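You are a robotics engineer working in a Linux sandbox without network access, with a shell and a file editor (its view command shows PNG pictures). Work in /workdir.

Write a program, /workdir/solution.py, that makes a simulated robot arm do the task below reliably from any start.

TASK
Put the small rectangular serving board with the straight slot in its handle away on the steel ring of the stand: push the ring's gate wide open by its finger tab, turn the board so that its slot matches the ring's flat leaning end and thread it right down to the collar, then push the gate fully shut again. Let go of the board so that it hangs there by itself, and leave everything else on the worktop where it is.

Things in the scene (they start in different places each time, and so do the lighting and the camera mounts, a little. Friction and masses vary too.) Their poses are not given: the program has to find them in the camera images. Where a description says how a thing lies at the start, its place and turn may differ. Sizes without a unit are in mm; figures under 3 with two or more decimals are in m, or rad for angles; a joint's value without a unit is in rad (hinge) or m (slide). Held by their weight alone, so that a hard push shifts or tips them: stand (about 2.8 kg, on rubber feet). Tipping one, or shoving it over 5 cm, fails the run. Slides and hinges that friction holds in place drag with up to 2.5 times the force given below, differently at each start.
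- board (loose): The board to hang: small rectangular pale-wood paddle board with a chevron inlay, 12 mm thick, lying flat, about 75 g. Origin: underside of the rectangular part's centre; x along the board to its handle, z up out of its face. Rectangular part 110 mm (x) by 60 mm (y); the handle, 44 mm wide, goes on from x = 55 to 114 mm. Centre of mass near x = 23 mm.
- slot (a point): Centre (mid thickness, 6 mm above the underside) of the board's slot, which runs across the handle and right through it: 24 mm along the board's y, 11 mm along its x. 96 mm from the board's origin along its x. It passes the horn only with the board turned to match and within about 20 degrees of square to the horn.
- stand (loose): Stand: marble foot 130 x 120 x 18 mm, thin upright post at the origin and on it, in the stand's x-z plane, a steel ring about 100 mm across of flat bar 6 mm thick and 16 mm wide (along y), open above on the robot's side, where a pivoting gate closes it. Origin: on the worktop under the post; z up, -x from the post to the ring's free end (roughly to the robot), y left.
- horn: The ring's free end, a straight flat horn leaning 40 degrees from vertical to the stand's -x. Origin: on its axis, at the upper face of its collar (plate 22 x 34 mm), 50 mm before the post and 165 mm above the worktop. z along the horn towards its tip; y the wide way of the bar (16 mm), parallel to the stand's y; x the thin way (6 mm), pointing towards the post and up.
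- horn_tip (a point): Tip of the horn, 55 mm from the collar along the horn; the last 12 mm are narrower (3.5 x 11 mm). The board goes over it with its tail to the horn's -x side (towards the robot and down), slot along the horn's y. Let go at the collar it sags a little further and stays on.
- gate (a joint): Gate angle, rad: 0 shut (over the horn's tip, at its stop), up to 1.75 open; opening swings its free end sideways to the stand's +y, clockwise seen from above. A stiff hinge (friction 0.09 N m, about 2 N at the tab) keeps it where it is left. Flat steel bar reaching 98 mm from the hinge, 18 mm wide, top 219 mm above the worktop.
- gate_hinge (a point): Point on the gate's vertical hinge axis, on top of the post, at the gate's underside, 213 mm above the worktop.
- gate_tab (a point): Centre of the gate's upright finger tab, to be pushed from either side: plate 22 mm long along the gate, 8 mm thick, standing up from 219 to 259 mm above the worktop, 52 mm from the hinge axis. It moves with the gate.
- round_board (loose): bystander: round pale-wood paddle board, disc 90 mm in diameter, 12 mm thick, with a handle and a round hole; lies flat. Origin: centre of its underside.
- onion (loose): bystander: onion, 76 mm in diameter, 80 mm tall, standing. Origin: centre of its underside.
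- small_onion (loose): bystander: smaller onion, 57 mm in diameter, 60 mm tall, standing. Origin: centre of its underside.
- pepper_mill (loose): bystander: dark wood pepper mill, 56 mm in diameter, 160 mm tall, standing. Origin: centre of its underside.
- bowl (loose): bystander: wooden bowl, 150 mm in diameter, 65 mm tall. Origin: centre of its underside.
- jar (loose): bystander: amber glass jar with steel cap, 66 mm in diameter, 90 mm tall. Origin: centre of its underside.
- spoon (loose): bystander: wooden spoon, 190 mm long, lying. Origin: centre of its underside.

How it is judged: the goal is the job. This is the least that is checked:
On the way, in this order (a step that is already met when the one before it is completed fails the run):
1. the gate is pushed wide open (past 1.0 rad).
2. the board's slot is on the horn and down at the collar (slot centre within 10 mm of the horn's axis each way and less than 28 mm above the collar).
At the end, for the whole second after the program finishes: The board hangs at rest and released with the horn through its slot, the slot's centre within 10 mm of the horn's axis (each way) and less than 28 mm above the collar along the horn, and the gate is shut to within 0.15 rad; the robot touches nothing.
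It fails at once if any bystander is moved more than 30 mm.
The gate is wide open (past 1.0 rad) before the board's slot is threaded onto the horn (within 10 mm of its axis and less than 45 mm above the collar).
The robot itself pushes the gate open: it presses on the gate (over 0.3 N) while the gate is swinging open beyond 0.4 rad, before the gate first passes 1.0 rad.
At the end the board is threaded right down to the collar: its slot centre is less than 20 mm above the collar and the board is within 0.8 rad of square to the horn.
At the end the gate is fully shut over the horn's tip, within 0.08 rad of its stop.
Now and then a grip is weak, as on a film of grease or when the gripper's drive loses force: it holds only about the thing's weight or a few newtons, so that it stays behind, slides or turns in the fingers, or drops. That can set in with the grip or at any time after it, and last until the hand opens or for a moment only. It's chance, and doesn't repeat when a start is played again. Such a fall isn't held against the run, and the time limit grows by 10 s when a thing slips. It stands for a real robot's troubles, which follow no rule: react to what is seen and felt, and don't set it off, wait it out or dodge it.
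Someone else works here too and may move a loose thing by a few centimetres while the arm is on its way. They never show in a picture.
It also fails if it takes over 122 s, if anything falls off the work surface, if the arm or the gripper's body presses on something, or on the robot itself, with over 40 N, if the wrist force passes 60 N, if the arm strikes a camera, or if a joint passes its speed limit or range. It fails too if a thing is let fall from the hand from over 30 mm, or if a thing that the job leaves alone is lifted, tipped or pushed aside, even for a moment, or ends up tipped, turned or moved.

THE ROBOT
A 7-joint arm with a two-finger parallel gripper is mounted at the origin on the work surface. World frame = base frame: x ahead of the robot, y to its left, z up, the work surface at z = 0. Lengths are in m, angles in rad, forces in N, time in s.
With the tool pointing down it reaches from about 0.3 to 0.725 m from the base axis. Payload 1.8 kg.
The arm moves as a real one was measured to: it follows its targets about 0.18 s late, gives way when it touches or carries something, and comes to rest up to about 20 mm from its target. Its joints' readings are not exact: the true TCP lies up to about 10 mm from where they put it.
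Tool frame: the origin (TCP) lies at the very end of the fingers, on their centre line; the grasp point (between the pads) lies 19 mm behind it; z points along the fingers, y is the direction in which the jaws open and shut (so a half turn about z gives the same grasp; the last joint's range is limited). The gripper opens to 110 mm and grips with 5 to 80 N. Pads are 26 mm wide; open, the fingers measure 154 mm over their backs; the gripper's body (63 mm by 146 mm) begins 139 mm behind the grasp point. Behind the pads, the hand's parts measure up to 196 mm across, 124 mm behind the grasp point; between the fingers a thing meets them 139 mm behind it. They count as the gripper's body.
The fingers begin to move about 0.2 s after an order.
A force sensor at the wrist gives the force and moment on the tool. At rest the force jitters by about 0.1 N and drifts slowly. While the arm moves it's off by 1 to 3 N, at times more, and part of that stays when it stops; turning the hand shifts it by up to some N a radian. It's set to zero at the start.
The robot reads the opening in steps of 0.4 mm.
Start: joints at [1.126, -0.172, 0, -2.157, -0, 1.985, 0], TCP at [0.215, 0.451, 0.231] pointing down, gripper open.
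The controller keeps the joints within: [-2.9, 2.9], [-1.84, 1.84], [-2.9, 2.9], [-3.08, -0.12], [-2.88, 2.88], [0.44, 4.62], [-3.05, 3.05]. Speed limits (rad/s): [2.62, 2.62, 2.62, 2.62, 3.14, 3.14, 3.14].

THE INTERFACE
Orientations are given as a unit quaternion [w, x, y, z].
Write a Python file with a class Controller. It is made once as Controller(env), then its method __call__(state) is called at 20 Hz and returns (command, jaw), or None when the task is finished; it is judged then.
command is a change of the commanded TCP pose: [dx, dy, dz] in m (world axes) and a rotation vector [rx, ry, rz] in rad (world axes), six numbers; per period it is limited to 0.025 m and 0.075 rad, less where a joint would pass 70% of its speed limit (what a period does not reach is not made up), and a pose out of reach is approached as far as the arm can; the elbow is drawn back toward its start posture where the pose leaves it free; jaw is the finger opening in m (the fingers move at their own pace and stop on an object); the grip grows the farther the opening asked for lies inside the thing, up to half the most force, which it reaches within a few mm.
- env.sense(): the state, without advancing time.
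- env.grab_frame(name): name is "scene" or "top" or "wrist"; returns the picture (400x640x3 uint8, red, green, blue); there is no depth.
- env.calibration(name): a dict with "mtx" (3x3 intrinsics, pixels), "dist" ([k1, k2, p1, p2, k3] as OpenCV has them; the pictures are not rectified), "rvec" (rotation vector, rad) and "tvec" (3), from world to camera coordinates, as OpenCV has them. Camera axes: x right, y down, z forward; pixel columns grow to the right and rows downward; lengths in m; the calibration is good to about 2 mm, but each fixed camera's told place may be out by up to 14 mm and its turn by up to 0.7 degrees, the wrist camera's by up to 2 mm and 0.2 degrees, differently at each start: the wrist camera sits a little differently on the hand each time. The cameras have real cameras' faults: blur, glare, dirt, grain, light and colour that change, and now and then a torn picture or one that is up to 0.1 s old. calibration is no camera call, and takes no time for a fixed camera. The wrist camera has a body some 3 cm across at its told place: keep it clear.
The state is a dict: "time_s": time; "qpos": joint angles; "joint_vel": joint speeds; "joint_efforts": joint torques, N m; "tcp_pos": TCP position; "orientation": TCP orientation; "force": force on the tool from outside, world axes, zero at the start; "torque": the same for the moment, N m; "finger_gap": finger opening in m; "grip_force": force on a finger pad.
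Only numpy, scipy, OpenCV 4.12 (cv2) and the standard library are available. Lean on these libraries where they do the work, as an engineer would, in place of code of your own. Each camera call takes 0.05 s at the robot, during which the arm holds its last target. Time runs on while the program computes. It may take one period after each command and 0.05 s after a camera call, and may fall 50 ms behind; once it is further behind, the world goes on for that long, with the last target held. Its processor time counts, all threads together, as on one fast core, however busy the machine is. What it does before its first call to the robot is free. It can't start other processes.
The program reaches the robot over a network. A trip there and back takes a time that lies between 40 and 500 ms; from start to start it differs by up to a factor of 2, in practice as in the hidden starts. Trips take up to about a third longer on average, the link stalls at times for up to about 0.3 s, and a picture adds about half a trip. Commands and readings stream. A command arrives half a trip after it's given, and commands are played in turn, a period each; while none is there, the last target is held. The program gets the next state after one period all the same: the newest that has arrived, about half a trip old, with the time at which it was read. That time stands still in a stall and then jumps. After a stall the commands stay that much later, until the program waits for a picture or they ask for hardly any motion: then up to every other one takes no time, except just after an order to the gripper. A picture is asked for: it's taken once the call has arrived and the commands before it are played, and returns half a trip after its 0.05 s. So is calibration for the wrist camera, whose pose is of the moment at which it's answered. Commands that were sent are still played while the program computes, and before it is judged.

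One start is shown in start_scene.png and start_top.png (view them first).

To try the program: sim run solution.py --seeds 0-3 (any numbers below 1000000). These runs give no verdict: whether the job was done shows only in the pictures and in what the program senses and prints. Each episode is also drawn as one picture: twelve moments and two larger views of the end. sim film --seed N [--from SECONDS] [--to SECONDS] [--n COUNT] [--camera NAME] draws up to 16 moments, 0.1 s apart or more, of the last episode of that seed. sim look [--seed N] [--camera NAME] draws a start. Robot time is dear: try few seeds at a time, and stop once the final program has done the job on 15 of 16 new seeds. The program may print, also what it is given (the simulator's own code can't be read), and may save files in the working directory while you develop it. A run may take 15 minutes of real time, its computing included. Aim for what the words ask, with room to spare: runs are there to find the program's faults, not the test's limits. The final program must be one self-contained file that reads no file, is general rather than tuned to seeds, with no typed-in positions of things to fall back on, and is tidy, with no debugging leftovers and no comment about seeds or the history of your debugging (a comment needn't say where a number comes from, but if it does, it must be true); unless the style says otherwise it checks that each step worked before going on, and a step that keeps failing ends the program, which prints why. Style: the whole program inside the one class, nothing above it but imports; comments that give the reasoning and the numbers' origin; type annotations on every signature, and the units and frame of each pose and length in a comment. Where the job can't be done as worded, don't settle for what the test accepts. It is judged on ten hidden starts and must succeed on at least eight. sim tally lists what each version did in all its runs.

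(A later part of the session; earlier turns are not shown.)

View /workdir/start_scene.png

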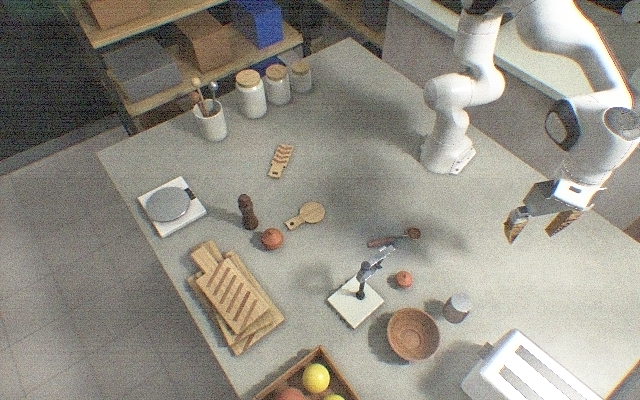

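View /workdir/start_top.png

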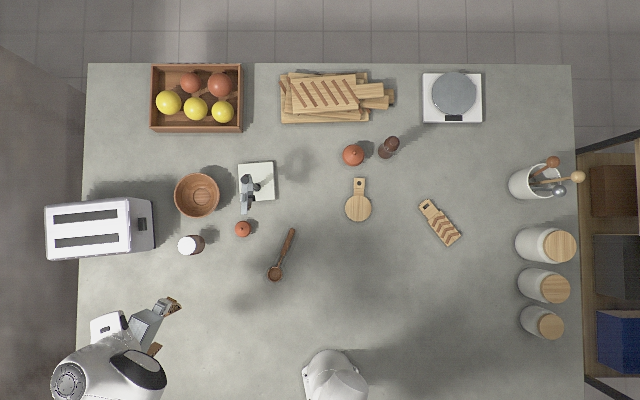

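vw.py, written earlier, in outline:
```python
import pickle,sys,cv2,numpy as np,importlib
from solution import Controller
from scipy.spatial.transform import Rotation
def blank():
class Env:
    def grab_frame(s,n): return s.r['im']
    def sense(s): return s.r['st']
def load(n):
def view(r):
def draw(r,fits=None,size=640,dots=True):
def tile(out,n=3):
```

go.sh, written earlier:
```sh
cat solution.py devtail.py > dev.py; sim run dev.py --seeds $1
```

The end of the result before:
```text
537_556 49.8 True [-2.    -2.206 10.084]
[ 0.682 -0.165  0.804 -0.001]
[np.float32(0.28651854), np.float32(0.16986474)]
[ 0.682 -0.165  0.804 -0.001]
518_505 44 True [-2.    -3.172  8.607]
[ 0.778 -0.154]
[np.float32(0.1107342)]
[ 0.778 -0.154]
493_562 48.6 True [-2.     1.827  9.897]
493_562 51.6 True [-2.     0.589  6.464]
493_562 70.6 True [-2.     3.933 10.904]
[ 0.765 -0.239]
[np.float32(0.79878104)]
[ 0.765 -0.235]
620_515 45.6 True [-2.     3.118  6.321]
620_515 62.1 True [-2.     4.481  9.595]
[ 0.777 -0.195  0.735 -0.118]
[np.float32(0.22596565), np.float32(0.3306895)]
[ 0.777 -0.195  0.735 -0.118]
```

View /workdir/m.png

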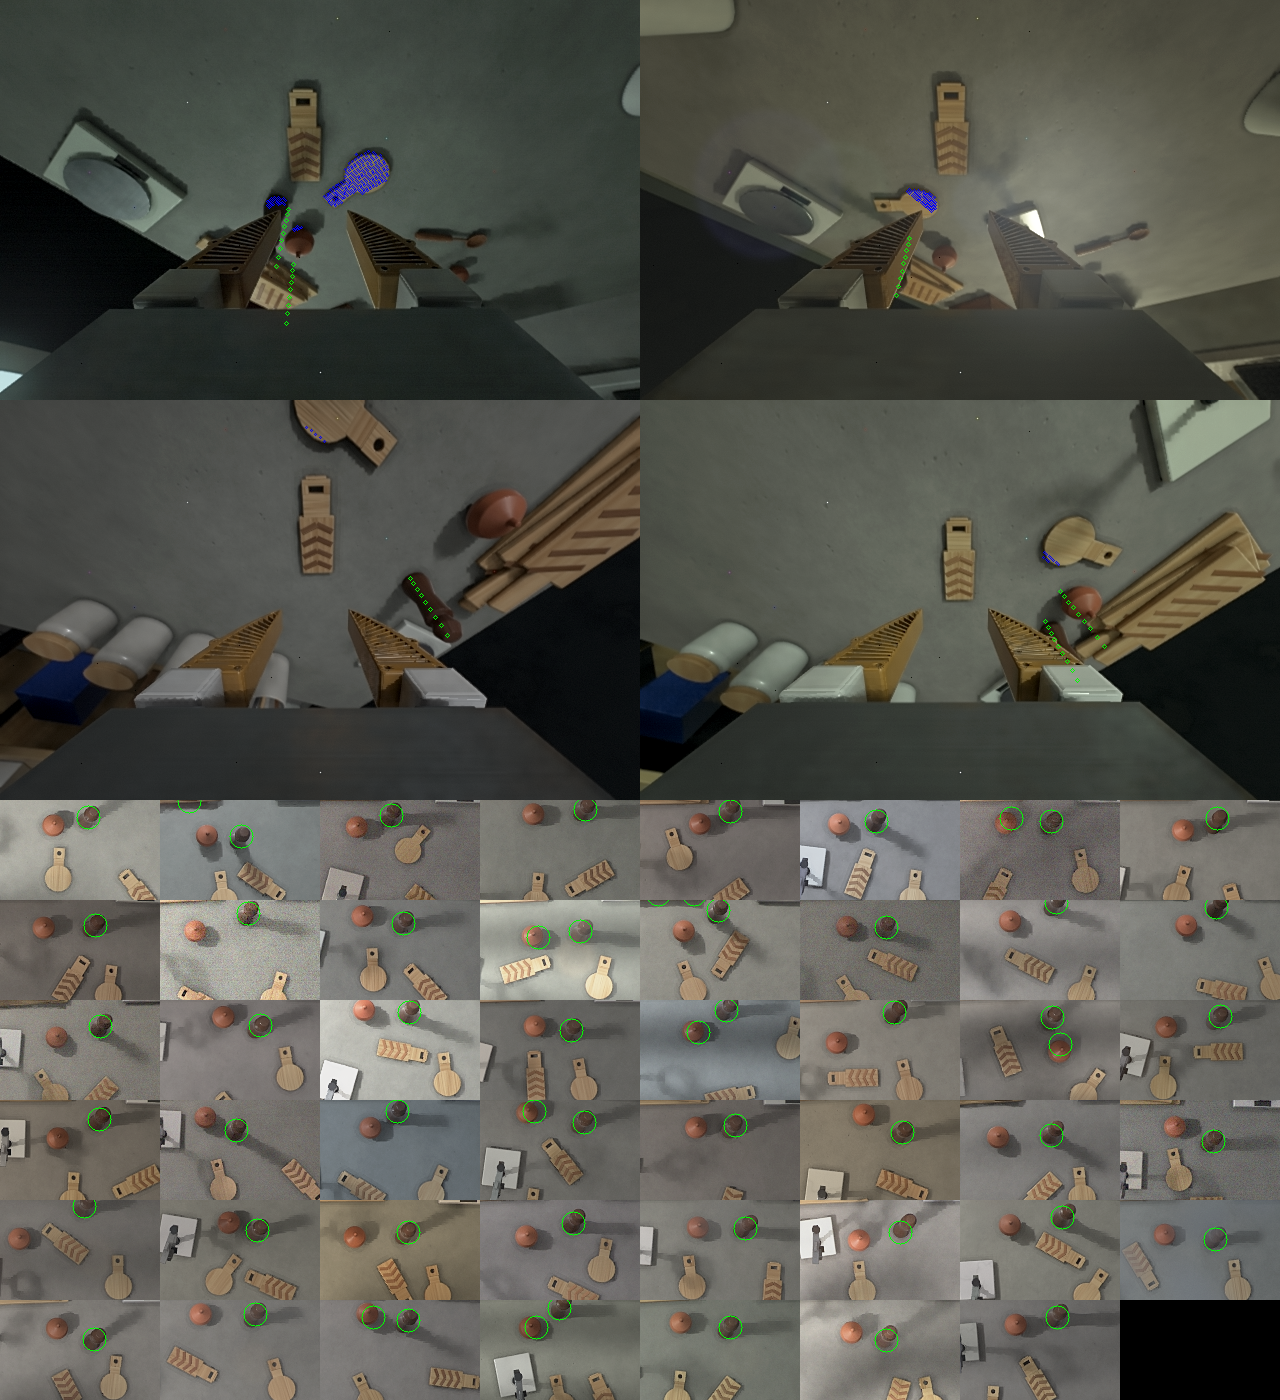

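```bash
cd /workdir; cat > t6.py <<'E'
from vw import *
from itertools import product
import time
allp=pickle.load(open('d/allp.pkl','rb')); r0=load('537_556')[0]; cal=r0['cal']; C.mount=r0['m']
C.mill_shape=np.array([[0.028 * np.cos(turn), 0.028 * np.sin(turn), z] for turn, z in product(np.arange(10) * np.pi / 5, np.arange(1, 9) * 0.02)])
for i in range(47):
    im=cv2.imread(f'looks/top_{i}.png'); v=C._make_view(im[...,::-1].copy(),cal,C._camera_pose(cal)); C.board,C.stand=allp[i][:2]; C.gate=1.4
    C.mills=C._spot_mills(v); C.clutter=C._spot_clutter(v,(.45,0),.5); t=time.time()
    try: g,k=C._choose_grasp()
    except RuntimeError as e: print(i,e); continue
    print(i,round(time.time()-t,2),len(C.clutter),k,'x',g[0,3],'lean',round(np.arcsin(-g[0,2]),2),'flip',g[0,0]<0,'clear',round(C._clearance(C.board@g,.078),3),'tips',round(C._distance(C.clutter,C.board@g,C._hand_boxes(.078)[:2]),3),np.round(C._wrist_place(C.board@g),2),'r',np.hypot(*C.stand[:2,3]).round(3))
E
python3 t6.py
```

```text
0 0.04 1928 True x 0.018 lean 0.35 flip False clear 0.106 tips 0.196 [0.58 1.11] r 0.682
1 0.04 2239 True x 0.018 lean 0.35 flip False clear 0.097 tips 0.048 [ 0.49 -1.61] r 0.608
2 0.02 2239 True x 0.018 lean 0.44 flip False clear 0.251 tips 0.118 [ 0.43 -1.51] r 0.502
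3 0.03 2093 True x 0.018 lean 0.35 flip False clear 0.122 tips 0.126 [0.44 2.39] r 0.547
4 0.04 2374 True x 0.018 lean 0.35 flip False clear 0.195 tips 0.118 [0.35 2.38] r 0.65
5 0.03 1926 True x 0.032 lean 0.17 flip False clear 0.026 tips 0.098 [ 0.56 -0.19] r 0.591
6 0.03 2174 True x 0.018 lean 0.35 flip False clear 0.063 tips 0.181 [ 0.53 -0.38] r 0.534
7 0.02 2350 True x 0.018 lean 0.35 flip False clear 0.112 tips 0.118 [0.53 0.69] r 0.549
8 0.02 2052 True x 0.018 lean 0.17 flip False clear 0.042 tips 0.045 [ 0.53 -0.31] r 0.666
9 0.02 2113 True x 0.018 lean 0.35 flip False clear 0.087 tips 0.147 [0.45 0.93] r 0.711
10 0.02 1830 True x 0.018 lean 0.35 flip False clear 0.041 tips 0.096 [0.55 1.  ] r 0.673
11 0.02 1650 True x -0.015 lean 0.17 flip False clear 0.022 tips 0.063 [ 0.51 -1.18] r 0.601
12 0.03 2199 True x 0.018 lean 0.35 flip False clear 0.059 tips 0.091 [0.48 2.78] r 0.595
13 0.02 1704 True x -0.015 lean 0.17 flip False clear 0.029 tips 0.096 [0.55 1.43] r 0.702
14 0.02 1686 True x 0.018 lean 0.35 flip False clear 0.101 tips 0.092 [0.57 1.12] r 0.744
15 0.02 2189 True x 0.018 lean 0.35 flip False clear 0.145 tips 0.1 [0.47 1.55] r 0.695
16 0.02 2322 True x 0.018 lean 0.35 flip False clear 0.157 tips 0.061 [0.35 2.69] r 0.653
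17 0.02 2076 True x 0.018 lean 0.35 flip False clear 0.155 tips 0.135 [0.44 0.84] r 0.688
18 0.02 2024 True x 0.032 lean 0.61 flip False clear 0.025 tips 0.067 [ 0.63 -1.23] r 0.528
19 0.02 2126 True x 0.018 lean 0.35 flip False clear 0.041 tips 0.077 [0.6  0.14] r 0.621
20 0.02 1781 True x 0.018 lean 0.35 flip False clear 0.127 tips 0.168 [ 0.51 -0.82] r 0.603
21 0.02 1919 True x 0.018 lean 0.35 flip False clear 0.117 tips 0.049 [0.47 1.52] r 0.615
22 0.03 2180 False x 0.018 lean 0.0 flip False clear 0.066 tips 0.099 [0.56 0.43] r 0.561
23 0.05 1909 False x -0.015 lean -0.2 flip False clear 0.025 tips 0.064 [0.64 2.05] r 0.627
24 0.02 2276 True x 0.018 lean 0.35 flip False clear 0.128 tips 0.172 [0.47 2.48] r 0.68
25 0.02 1880 True x 0.018 lean 0.35 flip False clear 0.226 tips 0.188 [ 0.55 -1.65] r 0.716
26 0.02 1994 True x 0.018 lean 0.26 flip False clear 0.047 tips 0.133 [0.48 0.93] r 0.593
27 0.04 2094 False x 0.018 lean -0.2 flip False clear 0.046 tips 0.075 [0.51 1.02] r 0.575
28 0.02 2263 False x 0.018 lean 0.0 flip True clear 0.15 tips 0.088 [0.4  0.02] r 0.593
29 0.01 2330 True x 0.018 lean 0.52 flip False clear 0.081 tips 0.085 [ 0.52 -1.27] r 0.502
30 0.02 2185 True x 0.018 lean 0.35 flip False clear 0.121 tips 0.055 [0.35 2.49] r 0.582
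31 0.02 2292 True x 0.018 lean 0.35 flip False clear 0.08 tips 0.034 [0.38 1.68] r 0.577
32 0.06 1703 False x 0.003 lean -0.4 flip False clear 0.043 tips 0.112 [0.54 1.28] r 0.577
33 0.02 1862 True x 0.018 lean 0.35 flip False clear 0.045 tips 0.111 [0.51 1.41] r 0.688
34 0.02 2194 True x 0.018 lean 0.35 flip False clear 0.088 tips 0.064 [ 0.4  -2.23] r 0.684
35 0.02 2090 True x 0.018 lean 0.35 flip False clear 0.096 tips 0.03 [0.48 1.29] r 0.65
36 0.01 1877 True x 0.018 lean 0.35 flip False clear 0.057 tips 0.184 [0.64 0.4 ] r 0.667
37 0.02 2364 True x 0.018 lean 0.35 flip False clear 0.194 tips 0.239 [0.4 1.9] r 0.68
38 0.01 1910 True x 0.032 lean 0.52 flip False clear 0.033 tips 0.053 [ 0.59 -1.5 ] r 0.536
39 0.02 2086 True x 0.018 lean 0.35 flip False clear 0.137 tips 0.049 [ 0.42 -2.58] r 0.603
40 0.02 2349 True x 0.018 lean 0.35 flip False clear 0.107 tips 0.063 [ 0.35 -2.28] r 0.666
41 0.02 1787 True x 0.018 lean 0.35 flip False clear 0.133 tips 0.094 [ 0.47 -1.9 ] r 0.682
42 0.02 1790 True x 0.018 lean 0.35 flip False clear 0.17 tips 0.192 [ 0.62 -1.01] r 0.597
43 0.02 2107 True x 0.018 lean 0.35 flip False clear 0.132 tips 0.058 [0.56 0.8 ] r 0.55
44 0.02 2086 True x 0.018 lean 0.35 flip False clear 0.163 tips 0.059 [0.33 2.68] r 0.621
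45 0.02 2204 False x 0.018 lean 0.0 flip True clear 0.092 tips 0.029 [0.44 0.09] r 0.712
46 0.02 1866 True x 0.018 lean 0.35 flip False clear 0.069 tips 0.092 [0.57 0.65] r 0.671
```

```bash
cd /workdir; sh go.sh 2,18,23,28
```

```text
seed 2: ran (63.48 s, 2.34 s of it while the program computed)
  peaks (forces smoothed over 0.04 s; joint_speed as a share of its limit): {'wrist_N': 7.02, 'joint_speed': 0.39}; upsets: ['board was moved 19 mm at 16.6 s']
  printed:
    lag 8
    0.7 survey stand [0.5177 0.0084] -0.24 0.09 board [ 0.5051 -0.273 ] -2.25 mills [ 0.7781 -0.154 ]
    5.9 stand S0.82x1 tip [425.6  16.6 204. ] [-0.248 -0.015 -0.009] gate 0.102
    9.4 feel False from 7.8 err0 [ 2.4 -0.2  0.4] tcp [455.5  15.4 230.6] Fmax 1.0 Fend [-0.1 -0.3 -0.3]
    13.7   sweep 1.32 radius 49.0 58.0 55.0 z 229.0 pad N 4.0 3.3
    14.1 stand S0.77x1 tip [426.7  18.2 204.6] [-0.243 -0.008 -0.006] gate 1.369
    15.0 grasp True x 0.018 lean 0.44 flip False clear 0.257 tips 0.119 [ 0.48 -1.47]
    17.5 lying B0.76x1 [ 506.  -293.5   -3.4] [-2.252  0.     0.   ]
    17.5 mills [ 0.7781 -0.154 ]
    17.5 grasp True x 0.018 lean 0.44 flip False clear 0.267 tips 0.105 [ 0.5  -1.44]
    21.2 lying B0.72x1 [ 505.7 -288.6   -3.6] [-2.245  0.     0.   ]
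    24.4 feel True from 21.4 err0 [-0.1  5.8 -3.3] tcp [ 495.3 -303.5    3.2] Fmax 5.8 Fend [-1.  -0.3  1.4]
    27.9 picked True B0.66x4 gap 0.0573 grip 40.0 [ 69.6   1.3 -31.4] [ 0.008  0.454 -3.126]
    33.4 stand S0.82x1 B0.68x4 tip [427.4  20.9 207.5] [-0.237 -0.004 -0.008] gate 1.362 slot [ 14.4  -5.1 121.4] inhand [ 69.7   1.8 -31.2] [ 0.005  0.447 -3.139]
    36.1 stand S0.81x1 B0.68x4 tip [426.9  22.2 207.3] [-0.237 -0.    -0.006] gate 1.358 slot [ 0.4 -1.4 90. ] inhand [ 69.7   1.9 -31.6] [0.004 0.448 3.137]
    42.3   path [ 0.3 -0.2 79.6] [-0.2  0.1 70.4] [-0.2 -0.  60.5] [-0.8  0.5 49.4] [-0.7  1.  29.9] Fside 0.9
    42.3 feel True from 36.4 err0 [-0.1  1.3 -0.1] tcp [404.   28.9 117.5] Fmax 4.2 Fend [-3.1  0.5  2.2]
    42.9 stand S0.76x1 B0.62x4 tip [427.4  24.6 205.6] [-0.238 -0.002 -0.011] gate 1.361 slot [ 1.6 -2.   8.5] inhand [ 66.2   1.5 -38.1] [-0.001  0.55   3.131]
    45.5 hangs True B0.61x10 [-2.  -2.9 11.2] [ 0.009 -0.403 -0.001]
    49.4 stand S0.79x1 tip [427.1  17.  203.1] [-0.248 -0.003 -0.001] gate 1.344
    52.4 feel False from 50.9 err0 [-1.9 -2.7  0.5] tcp [508.9  51.3 225.9] Fmax 1.4 Fend [-0.6 -0.5 -0.2]
    56.7   sweep -1.26 radius 51.0 54.0 54.0 z 230.0 pad N 3.9 3.7
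    57.0 stand S0.82x1 tip [424.5  16.7 203.6] [-0.24  -0.011 -0.012] gate 0.087
    58.3   sweep -0.14 radius 51.0 52.0 52.0 z 232.0 pad N 6.1 6.0
    58.7 stand S0.84x1 tip [423.8  16.1 202.5] [-0.241 -0.013 -0.009] gate -0.006
    61.5 stand S0.87x1 tip [427.1  20.2 205. ] [-0.245 -0.007 -0.005] gate 0.004
    61.9 hangs True B0.59x10 [-2.  -2.3  7.9] [ 0.016 -0.4   -0.015]
    Done: the board hangs at the collar and the gate is shut.
    saved 518_505 maxq7 1.85 q4 -2.92 -1.78
seed 18: stopped at 122.01 s: out of time (122.01 s, 4.6 s of it while the program computed)
  peaks (forces smoothed over 0.04 s; joint_speed as a share of its limit): {'wrist_N': 8.61, 'joint_speed': 0.54}; upsets: ['board was moved 35 mm at 17.5 s']
  printed:
    lag 8
    0.6 survey stand [0.5092 0.0587] -0.24 0.0 board [ 0.6442 -0.1391] -1.74 mills [ 0.7562 -0.1811]
    6.9 stand S0.80x1 tip [426.3  63.2 205.8] [-0.251 -0.017 -0.003] gate 0.039
    9.6 feel False from 8.1 err0 [ 0.6  0.  -0.8] tcp [453.4  58.1 233.1] Fmax 1.1 Fend [ 0.4 -0.1 -0.5]
    14.1   sweep 1.38 radius 50.0 58.0 55.0 z 228.0 pad N 3.5 2.9
    14.4 stand S0.79x1 tip [426.7  65.2 205.5] [-0.248 -0.016 -0.005] gate 1.375
    15.3 grasp True x 0.032 lean 0.61 flip False clear 0.026 tips 0.068 [ 0.62 -1.2 ]
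    18.2 lying B0.52x1 P0.67x1 [ 669.7 -143.9   -6.9] [-1.75  0.    0.  ]
    18.2 mills [ 0.7562 -0.1811]
    18.2 grasp False x -0.015 lean -0.4 flip False clear 0.018 tips 0.104 [ 0.61 -1.76]
    22.9 lying B0.66x1 [ 675.6 -139.9   -0.4] [-1.735  0.     0.   ]
    26.4 feel True from 23.1 err0 [8.4 4.2 0.8] tcp [ 680.3 -125.7    6.7] Fmax 4.5 Fend [-0.2  0.4  1.6]
    29.7 picked False B0.64x4 gap 0.0573 grip 40.0 [101.8   2.2  43. ] [ 0.012 -0.386  3.133]
    35.8 feel True from 33.8 err0 [ 0.6 -3.3  1.4] tcp [ 540.8 -189.6    6.2] Fmax 10.6 Fend [-0.2 -0.   1.1]
    37.9 put down [ 0.5275 -0.1956 -0.    ] -2.6486597553289886
    37.9 grasp True x 0.018 lean 0.44 flip False clear 0.192 tips 0.023 [ 0.38 -2.02]
    41.5 lying B0.65x1 [ 526.2 -196.7   -3.1] [-2.661  0.     0.   ]
    41.5 mills [ 0.7562 -0.1811]
    41.5 grasp True x 0.018 lean 0.44 flip False clear 0.195 tips 0.045 [ 0.38 -2.04]
    44.6 lying B0.57x1 [ 525.  -193.2   -1.1] [-2.656  0.     0.   ]
    48.0 feel True from 44.9 err0 [-1.9  4.  -1.3] tcp [ 511.6 -202.6    3.7] Fmax 7.0 Fend [-1.3 -0.2  3.3]
    Setback at 52 s: the board is not seen in the fingers.
    56.2 feel True from 54.1 err0 [ 1.3 -0.4  1.2] tcp [ 509.1 -200.3    4.5] Fmax 8.9 Fend [-0.9  0.1  2. ]
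    59.6 put down [ 0.5214 -0.1904 -0.    ] -2.654907850477102
    59.6 grasp True x 0.018 lean 0.44 flip False clear 0.19 tips 0.052 [ 0.38 -2.03]
    61.9 lying B0.64x1 [ 523.6 -195.4   -2.5] [-2.661  0.     0.   ]
    61.9 mills [ 0.7562 -0.1811]
    61.9 grasp True x 0.018 lean 0.44 flip False clear 0.194 tips 0.046 [ 0.38 -2.03]
    65.3 lying B0.57x1 [ 523.7 -192.    -1.7] [-2.656  0.     0.   ]
    68.5 feel True from 65.5 err0 [-1.5  4.6 -0.7] tcp [ 510.4 -201.5    3.7] Fmax 6.6 Fend [-0.8  0.1  2.4]
    Setback at 73 s: the board is not seen in the fingers.
    77.0 feel True from 75.1 err0 [-0.9 -0.6 -0.6] tcp [ 506.8 -201.4    5.2] Fmax 7.8 Fend [-0.4 -0.   1.1]
    79.7 put down [ 0.5191 -0.1913 -0.    ] -2.657752458501158
    79.7 grasp True x 0.018 lean 0.44 flip False clear 0.19 tips 0.051 [ 0.37 -2.03]
    82.2 lying B0.65x1 [ 521.5 -196.7   -3. ] [-2.664  0.     0.   ]
    82.2 mills [ 0.7562 -0.1811]
    82.2 grasp True x 0.018 lean 0.44 flip False clear 0.196 tips 0.046 [ 0.38 -2.03]
    85.8 lying B0.60x1 [ 521.6 -193.8   -1.7] [-2.661  0.     0.   ]
    88.6 feel True from 86.0 err0 [ 0.8  3.  -1.3] tcp [ 508.  -203.2    3.9] Fmax 7.2 Fend [-1.7  0.5  2.7]
    Setback at 92 s: the board is not seen in the fingers.
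    96.7 feel True from 94.7 err0 [-0.6 -1.8  0.8] tcp [ 505.  -203.2    5.5] Fmax 7.8 Fend [-0.1  0.2  0.4]
    99.3 put down [ 0.5175 -0.1935 -0.    ] -2.6641021377241887
    99.3 grasp True x 0.018 lean 0.44 flip False clear 0.192 tips 0.05 [ 0.37 -2.03]
    101.0 lying B0.63x1 [ 518.2 -200.1   -2.9] [-2.671  0.     0.   ]
    101.0 mills [ 0.7562 -0.1811]
    101.0 grasp True x 0.018 lean 0.44 flip False clear 0.198 tips 0.046 [ 0.38 -2.03]
    104.5 lying B0.57x1 [ 519.5 -195.3   -2. ] [-2.664  0.     0.   ]
    107.7 feel True from 104.7 err0 [ 0.2  5.9 -0.1] tcp [ 506.1 -204.8    3.8] Fmax 6.7 Fend [-1.3  0.8  2.6]
    Setback at 112 s: the board is not seen in the fingers.
    116.1 feel True from 114.0 err0 [-0.  -1.8  0.4] tcp [ 502.7 -204.2    4.5] Fmax 9.7 Fend [-1.1 -0.8  1.9]
    saved 509_644 maxq7 2.53 q4 -2.51 -1.24
    119.2 put down [ 0.5152 -0.1943 -0.    ] -2.6678806355102305
    119.2 grasp True x 0.018 lean 0.44 flip False clear 0.193 tips 0.052 [ 0.37 -2.03]
    121.6 lying B0.65x1 [ 516.2 -200.    -2.3] [-2.676  0.     0.   ]
    121.6 mills [ 0.7562 -0.1811]
    121.6 grasp True x 0.018 lean 0.44 flip False clear 0.198 tips 0.044 [ 0.37 -2.03]
seed 23: ran (19.55 s, 0.91 s of it while the program computed)
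  peaks (forces smoothed over 0.04 s; joint_speed as a share of its limit): {'wrist_N': 5.57, 'joint_speed': 0.35}; upsets: ['board was moved 27 mm at 15.7 s']
  printed:
    lag 10
    1.1 survey stand [0.6075 0.0544] -0.24 0.11 board [ 0.6401 -0.287 ] 1.59 mills [ 0.7451 -0.2485]
    5.5 stand S0.81x1 tip [529.8  73.4 208.9] [-0.235 -0.007 -0.011] gate 0.098
    8.4 feel False from 6.7 err0 [ 3.4 -0.8  0.2] tcp [563.4  72.2 239.7] Fmax 1.2 Fend [-0.2  0.9 -0.2]
    12.8   sweep 1.32 radius 49.0 60.0 52.0 z 229.0 pad N 4.0 3.3
    13.5 stand S0.83x1 tip [529.9  73.3 208.7] [-0.232 -0.008 -0.006] gate 1.502
    14.4 grasp False x -0.015 lean -0.2 flip True clear 0.03 tips 0.063 [ 0.65 -1.02]
    18.0 lying B0.77x1 [ 660.9 -274.5   -3.2] [1.606 0.    0.   ]
    18.0 mills [ 0.7311 -0.2695]
    Stopped: the board lies where the hand cannot get at it.
    saved 608_640 maxq7 1.9 q4 -2.21 -1.07
seed 28: ran (83.08 s, 2.71 s of it while the program computed)
  peaks (forces smoothed over 0.04 s; joint_speed as a share of its limit): {'wrist_N': 7.7, 'joint_speed': 0.64}
  printed:
    lag 8
    0.7 survey stand [0.568  0.2077] -0.27 0.1 board [ 0.4878 -0.1879] 2.81 mills [ 0.7468 -0.1984]
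    6.1 stand S0.85x1 tip [503.4 208.  204.5] [-0.28  -0.015 -0.004] gate 0.111
    9.0 feel False from 7.4 err0 [ 2.  -3.4 -1.5] tcp [532.2 206.6 230. ] Fmax 1.4 Fend [-0.3 -0.3  0.4]
    13.3   sweep 1.31 radius 51.0 57.0 51.0 z 230.0 pad N 3.1 2.4
    13.6 stand S0.80x1 tip [500.3 206.5 203.6] [-0.279 -0.015 -0.008] gate 1.469
    14.5 grasp False x 0.018 lean 0.0 flip True clear 0.156 tips 0.086 [0.42 0.04]
    17.3 lying B0.80x1 [ 493.1 -214.1   -4.2] [2.801 0.    0.   ]
    17.3 mills [ 0.7468 -0.1984]
    17.3 grasp False x 0.018 lean 0.0 flip True clear 0.153 tips 0.065 [0.43 0.07]
    20.6 lying B0.74x1 [ 492.1 -207.8   -3. ] [2.808 0.    0.   ]
    23.4 feel True from 20.8 err0 [ 0.3  5.2 -3.8] tcp [ 475.3 -201.7    1.2] Fmax 6.7 Fend [-0.9  0.3  1.7]
    25.8 picked False B0.66x4 gap 0.0573 grip 40.0 [-80.1  -0.7   0.3] [ 3.141 -0.    -3.124]
    31.0 feel True from 28.9 err0 [-2.9  1.1 -0.6] tcp [ 477.1 -209.2    3.1] Fmax 12.4 Fend [ 0.2 -0.5 -0.6]
    33.2 put down [ 0.4929 -0.2068 -0.    ] -3.033079210884734
    33.2 grasp True x 0.018 lean 0.35 flip False clear 0.232 tips 0.052 [ 0.34 -2.48]
    38.3 lying B0.77x1 [ 490.7 -210.8   -1.8] [-3.036  0.     0.   ]
    38.3 mills [ 0.7468 -0.1984]
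    38.3 grasp True x 0.018 lean 0.35 flip False clear 0.235 tips 0.088 [ 0.34 -2.47]
    41.6 lying B0.67x1 [ 491.1 -207.3   -1.9] [-3.03  0.    0.  ]
    44.4 feel True from 41.9 err0 [-1.   2.5 -3.1] tcp [ 475.4 -210.1    3.7] Fmax 8.4 Fend [-2.4  1.8  3.3]
    47.7 picked True B0.65x4 gap 0.0573 grip 40.0 [ 74.9   0.6 -27.4] [ 0.01   0.364 -3.131]
    52.7 stand S0.78x1 B0.76x4 tip [502.4 214.3 209.9] [-0.268 -0.005  0.   ] gate 1.448 slot [ 17.9 -10.  122.4] inhand [ 75.1  -0.1 -28.6] [ 0.005  0.366 -3.128]
    54.7 stand S0.78x1 B0.74x4 tip [502.3 215.1 209.2] [-0.271 -0.006  0.001] gate 1.444 slot [ 1.5 -1.5 93.9] inhand [ 75.1   0.  -28.8] [ 0.006  0.365 -3.124]
    60.5   path [-0.4 -0.8 79.8] [-0.9 -0.6 69.9] [-0.7 -0.7 61.2] [ 0.   0.4 48.7] [-0.3  0.4 30.5] Fside 0.9
    60.5 feel True from 54.9 err0 [-0.4  2.  -1.3] tcp [475.7 223.7 118.2] Fmax 3.9 Fend [-3.5  0.1  1.6]
    61.1 stand S0.69x1 B0.69x4 tip [501.9 216.  207.1] [-0.27  -0.001 -0.005] gate 1.448 slot [1.7 0.9 8.6] inhand [ 73.4   0.2 -31.9] [ 0.008  0.416 -3.126]
    64.3 hangs True B0.73x10 [-2.   0.2  7.4] [ 0.006 -0.4    0.   ]
    68.5 stand S0.81x1 tip [501.4 205.7 204.5] [-0.282 -0.013 -0.006] gate 1.459
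    71.2 feel False from 69.7 err0 [-2.3 -1.9  0. ] tcp [590.  236.1 228.6] Fmax 1.1 Fend [-0.1  0.6 -0.4]
    75.7   sweep -1.38 radius 52.0 55.0 53.0 z 232.0 pad N 2.8 2.4
    76.0 stand S0.81x1 tip [501.1 208.8 203.5] [-0.278 -0.017 -0.006] gate 0.078
    77.4   sweep -0.13 radius 52.0 53.0 52.0 z 233.0 pad N 3.7 3.7
    77.7 stand S0.87x1 tip [501.2 208.9 202.9] [-0.277 -0.016 -0.007] gate 0.013
    81.1 stand S0.87x1 tip [503.5 211.4 207. ] [-0.28  -0.014 -0.001] gate -0.003
    81.5 hangs True B0.69x10 [-2.   1.8  8.1] [ 0.014 -0.387  0.002]
    Done: the board hangs at the collar and the gate is shut.
    saved 568_488 maxq7 2.27 q4 -2.64 -1.46
seed 2 drawn, picture: /workdir/pics/film_12_2.png
seed 18 drawn, picture: /workdir/pics/film_12_18.png
seed 23 drawn, picture: /workdir/pics/film_12_23.png
seed 28 drawn, picture: /workdir/pics/film_12_28.png
4 run
```

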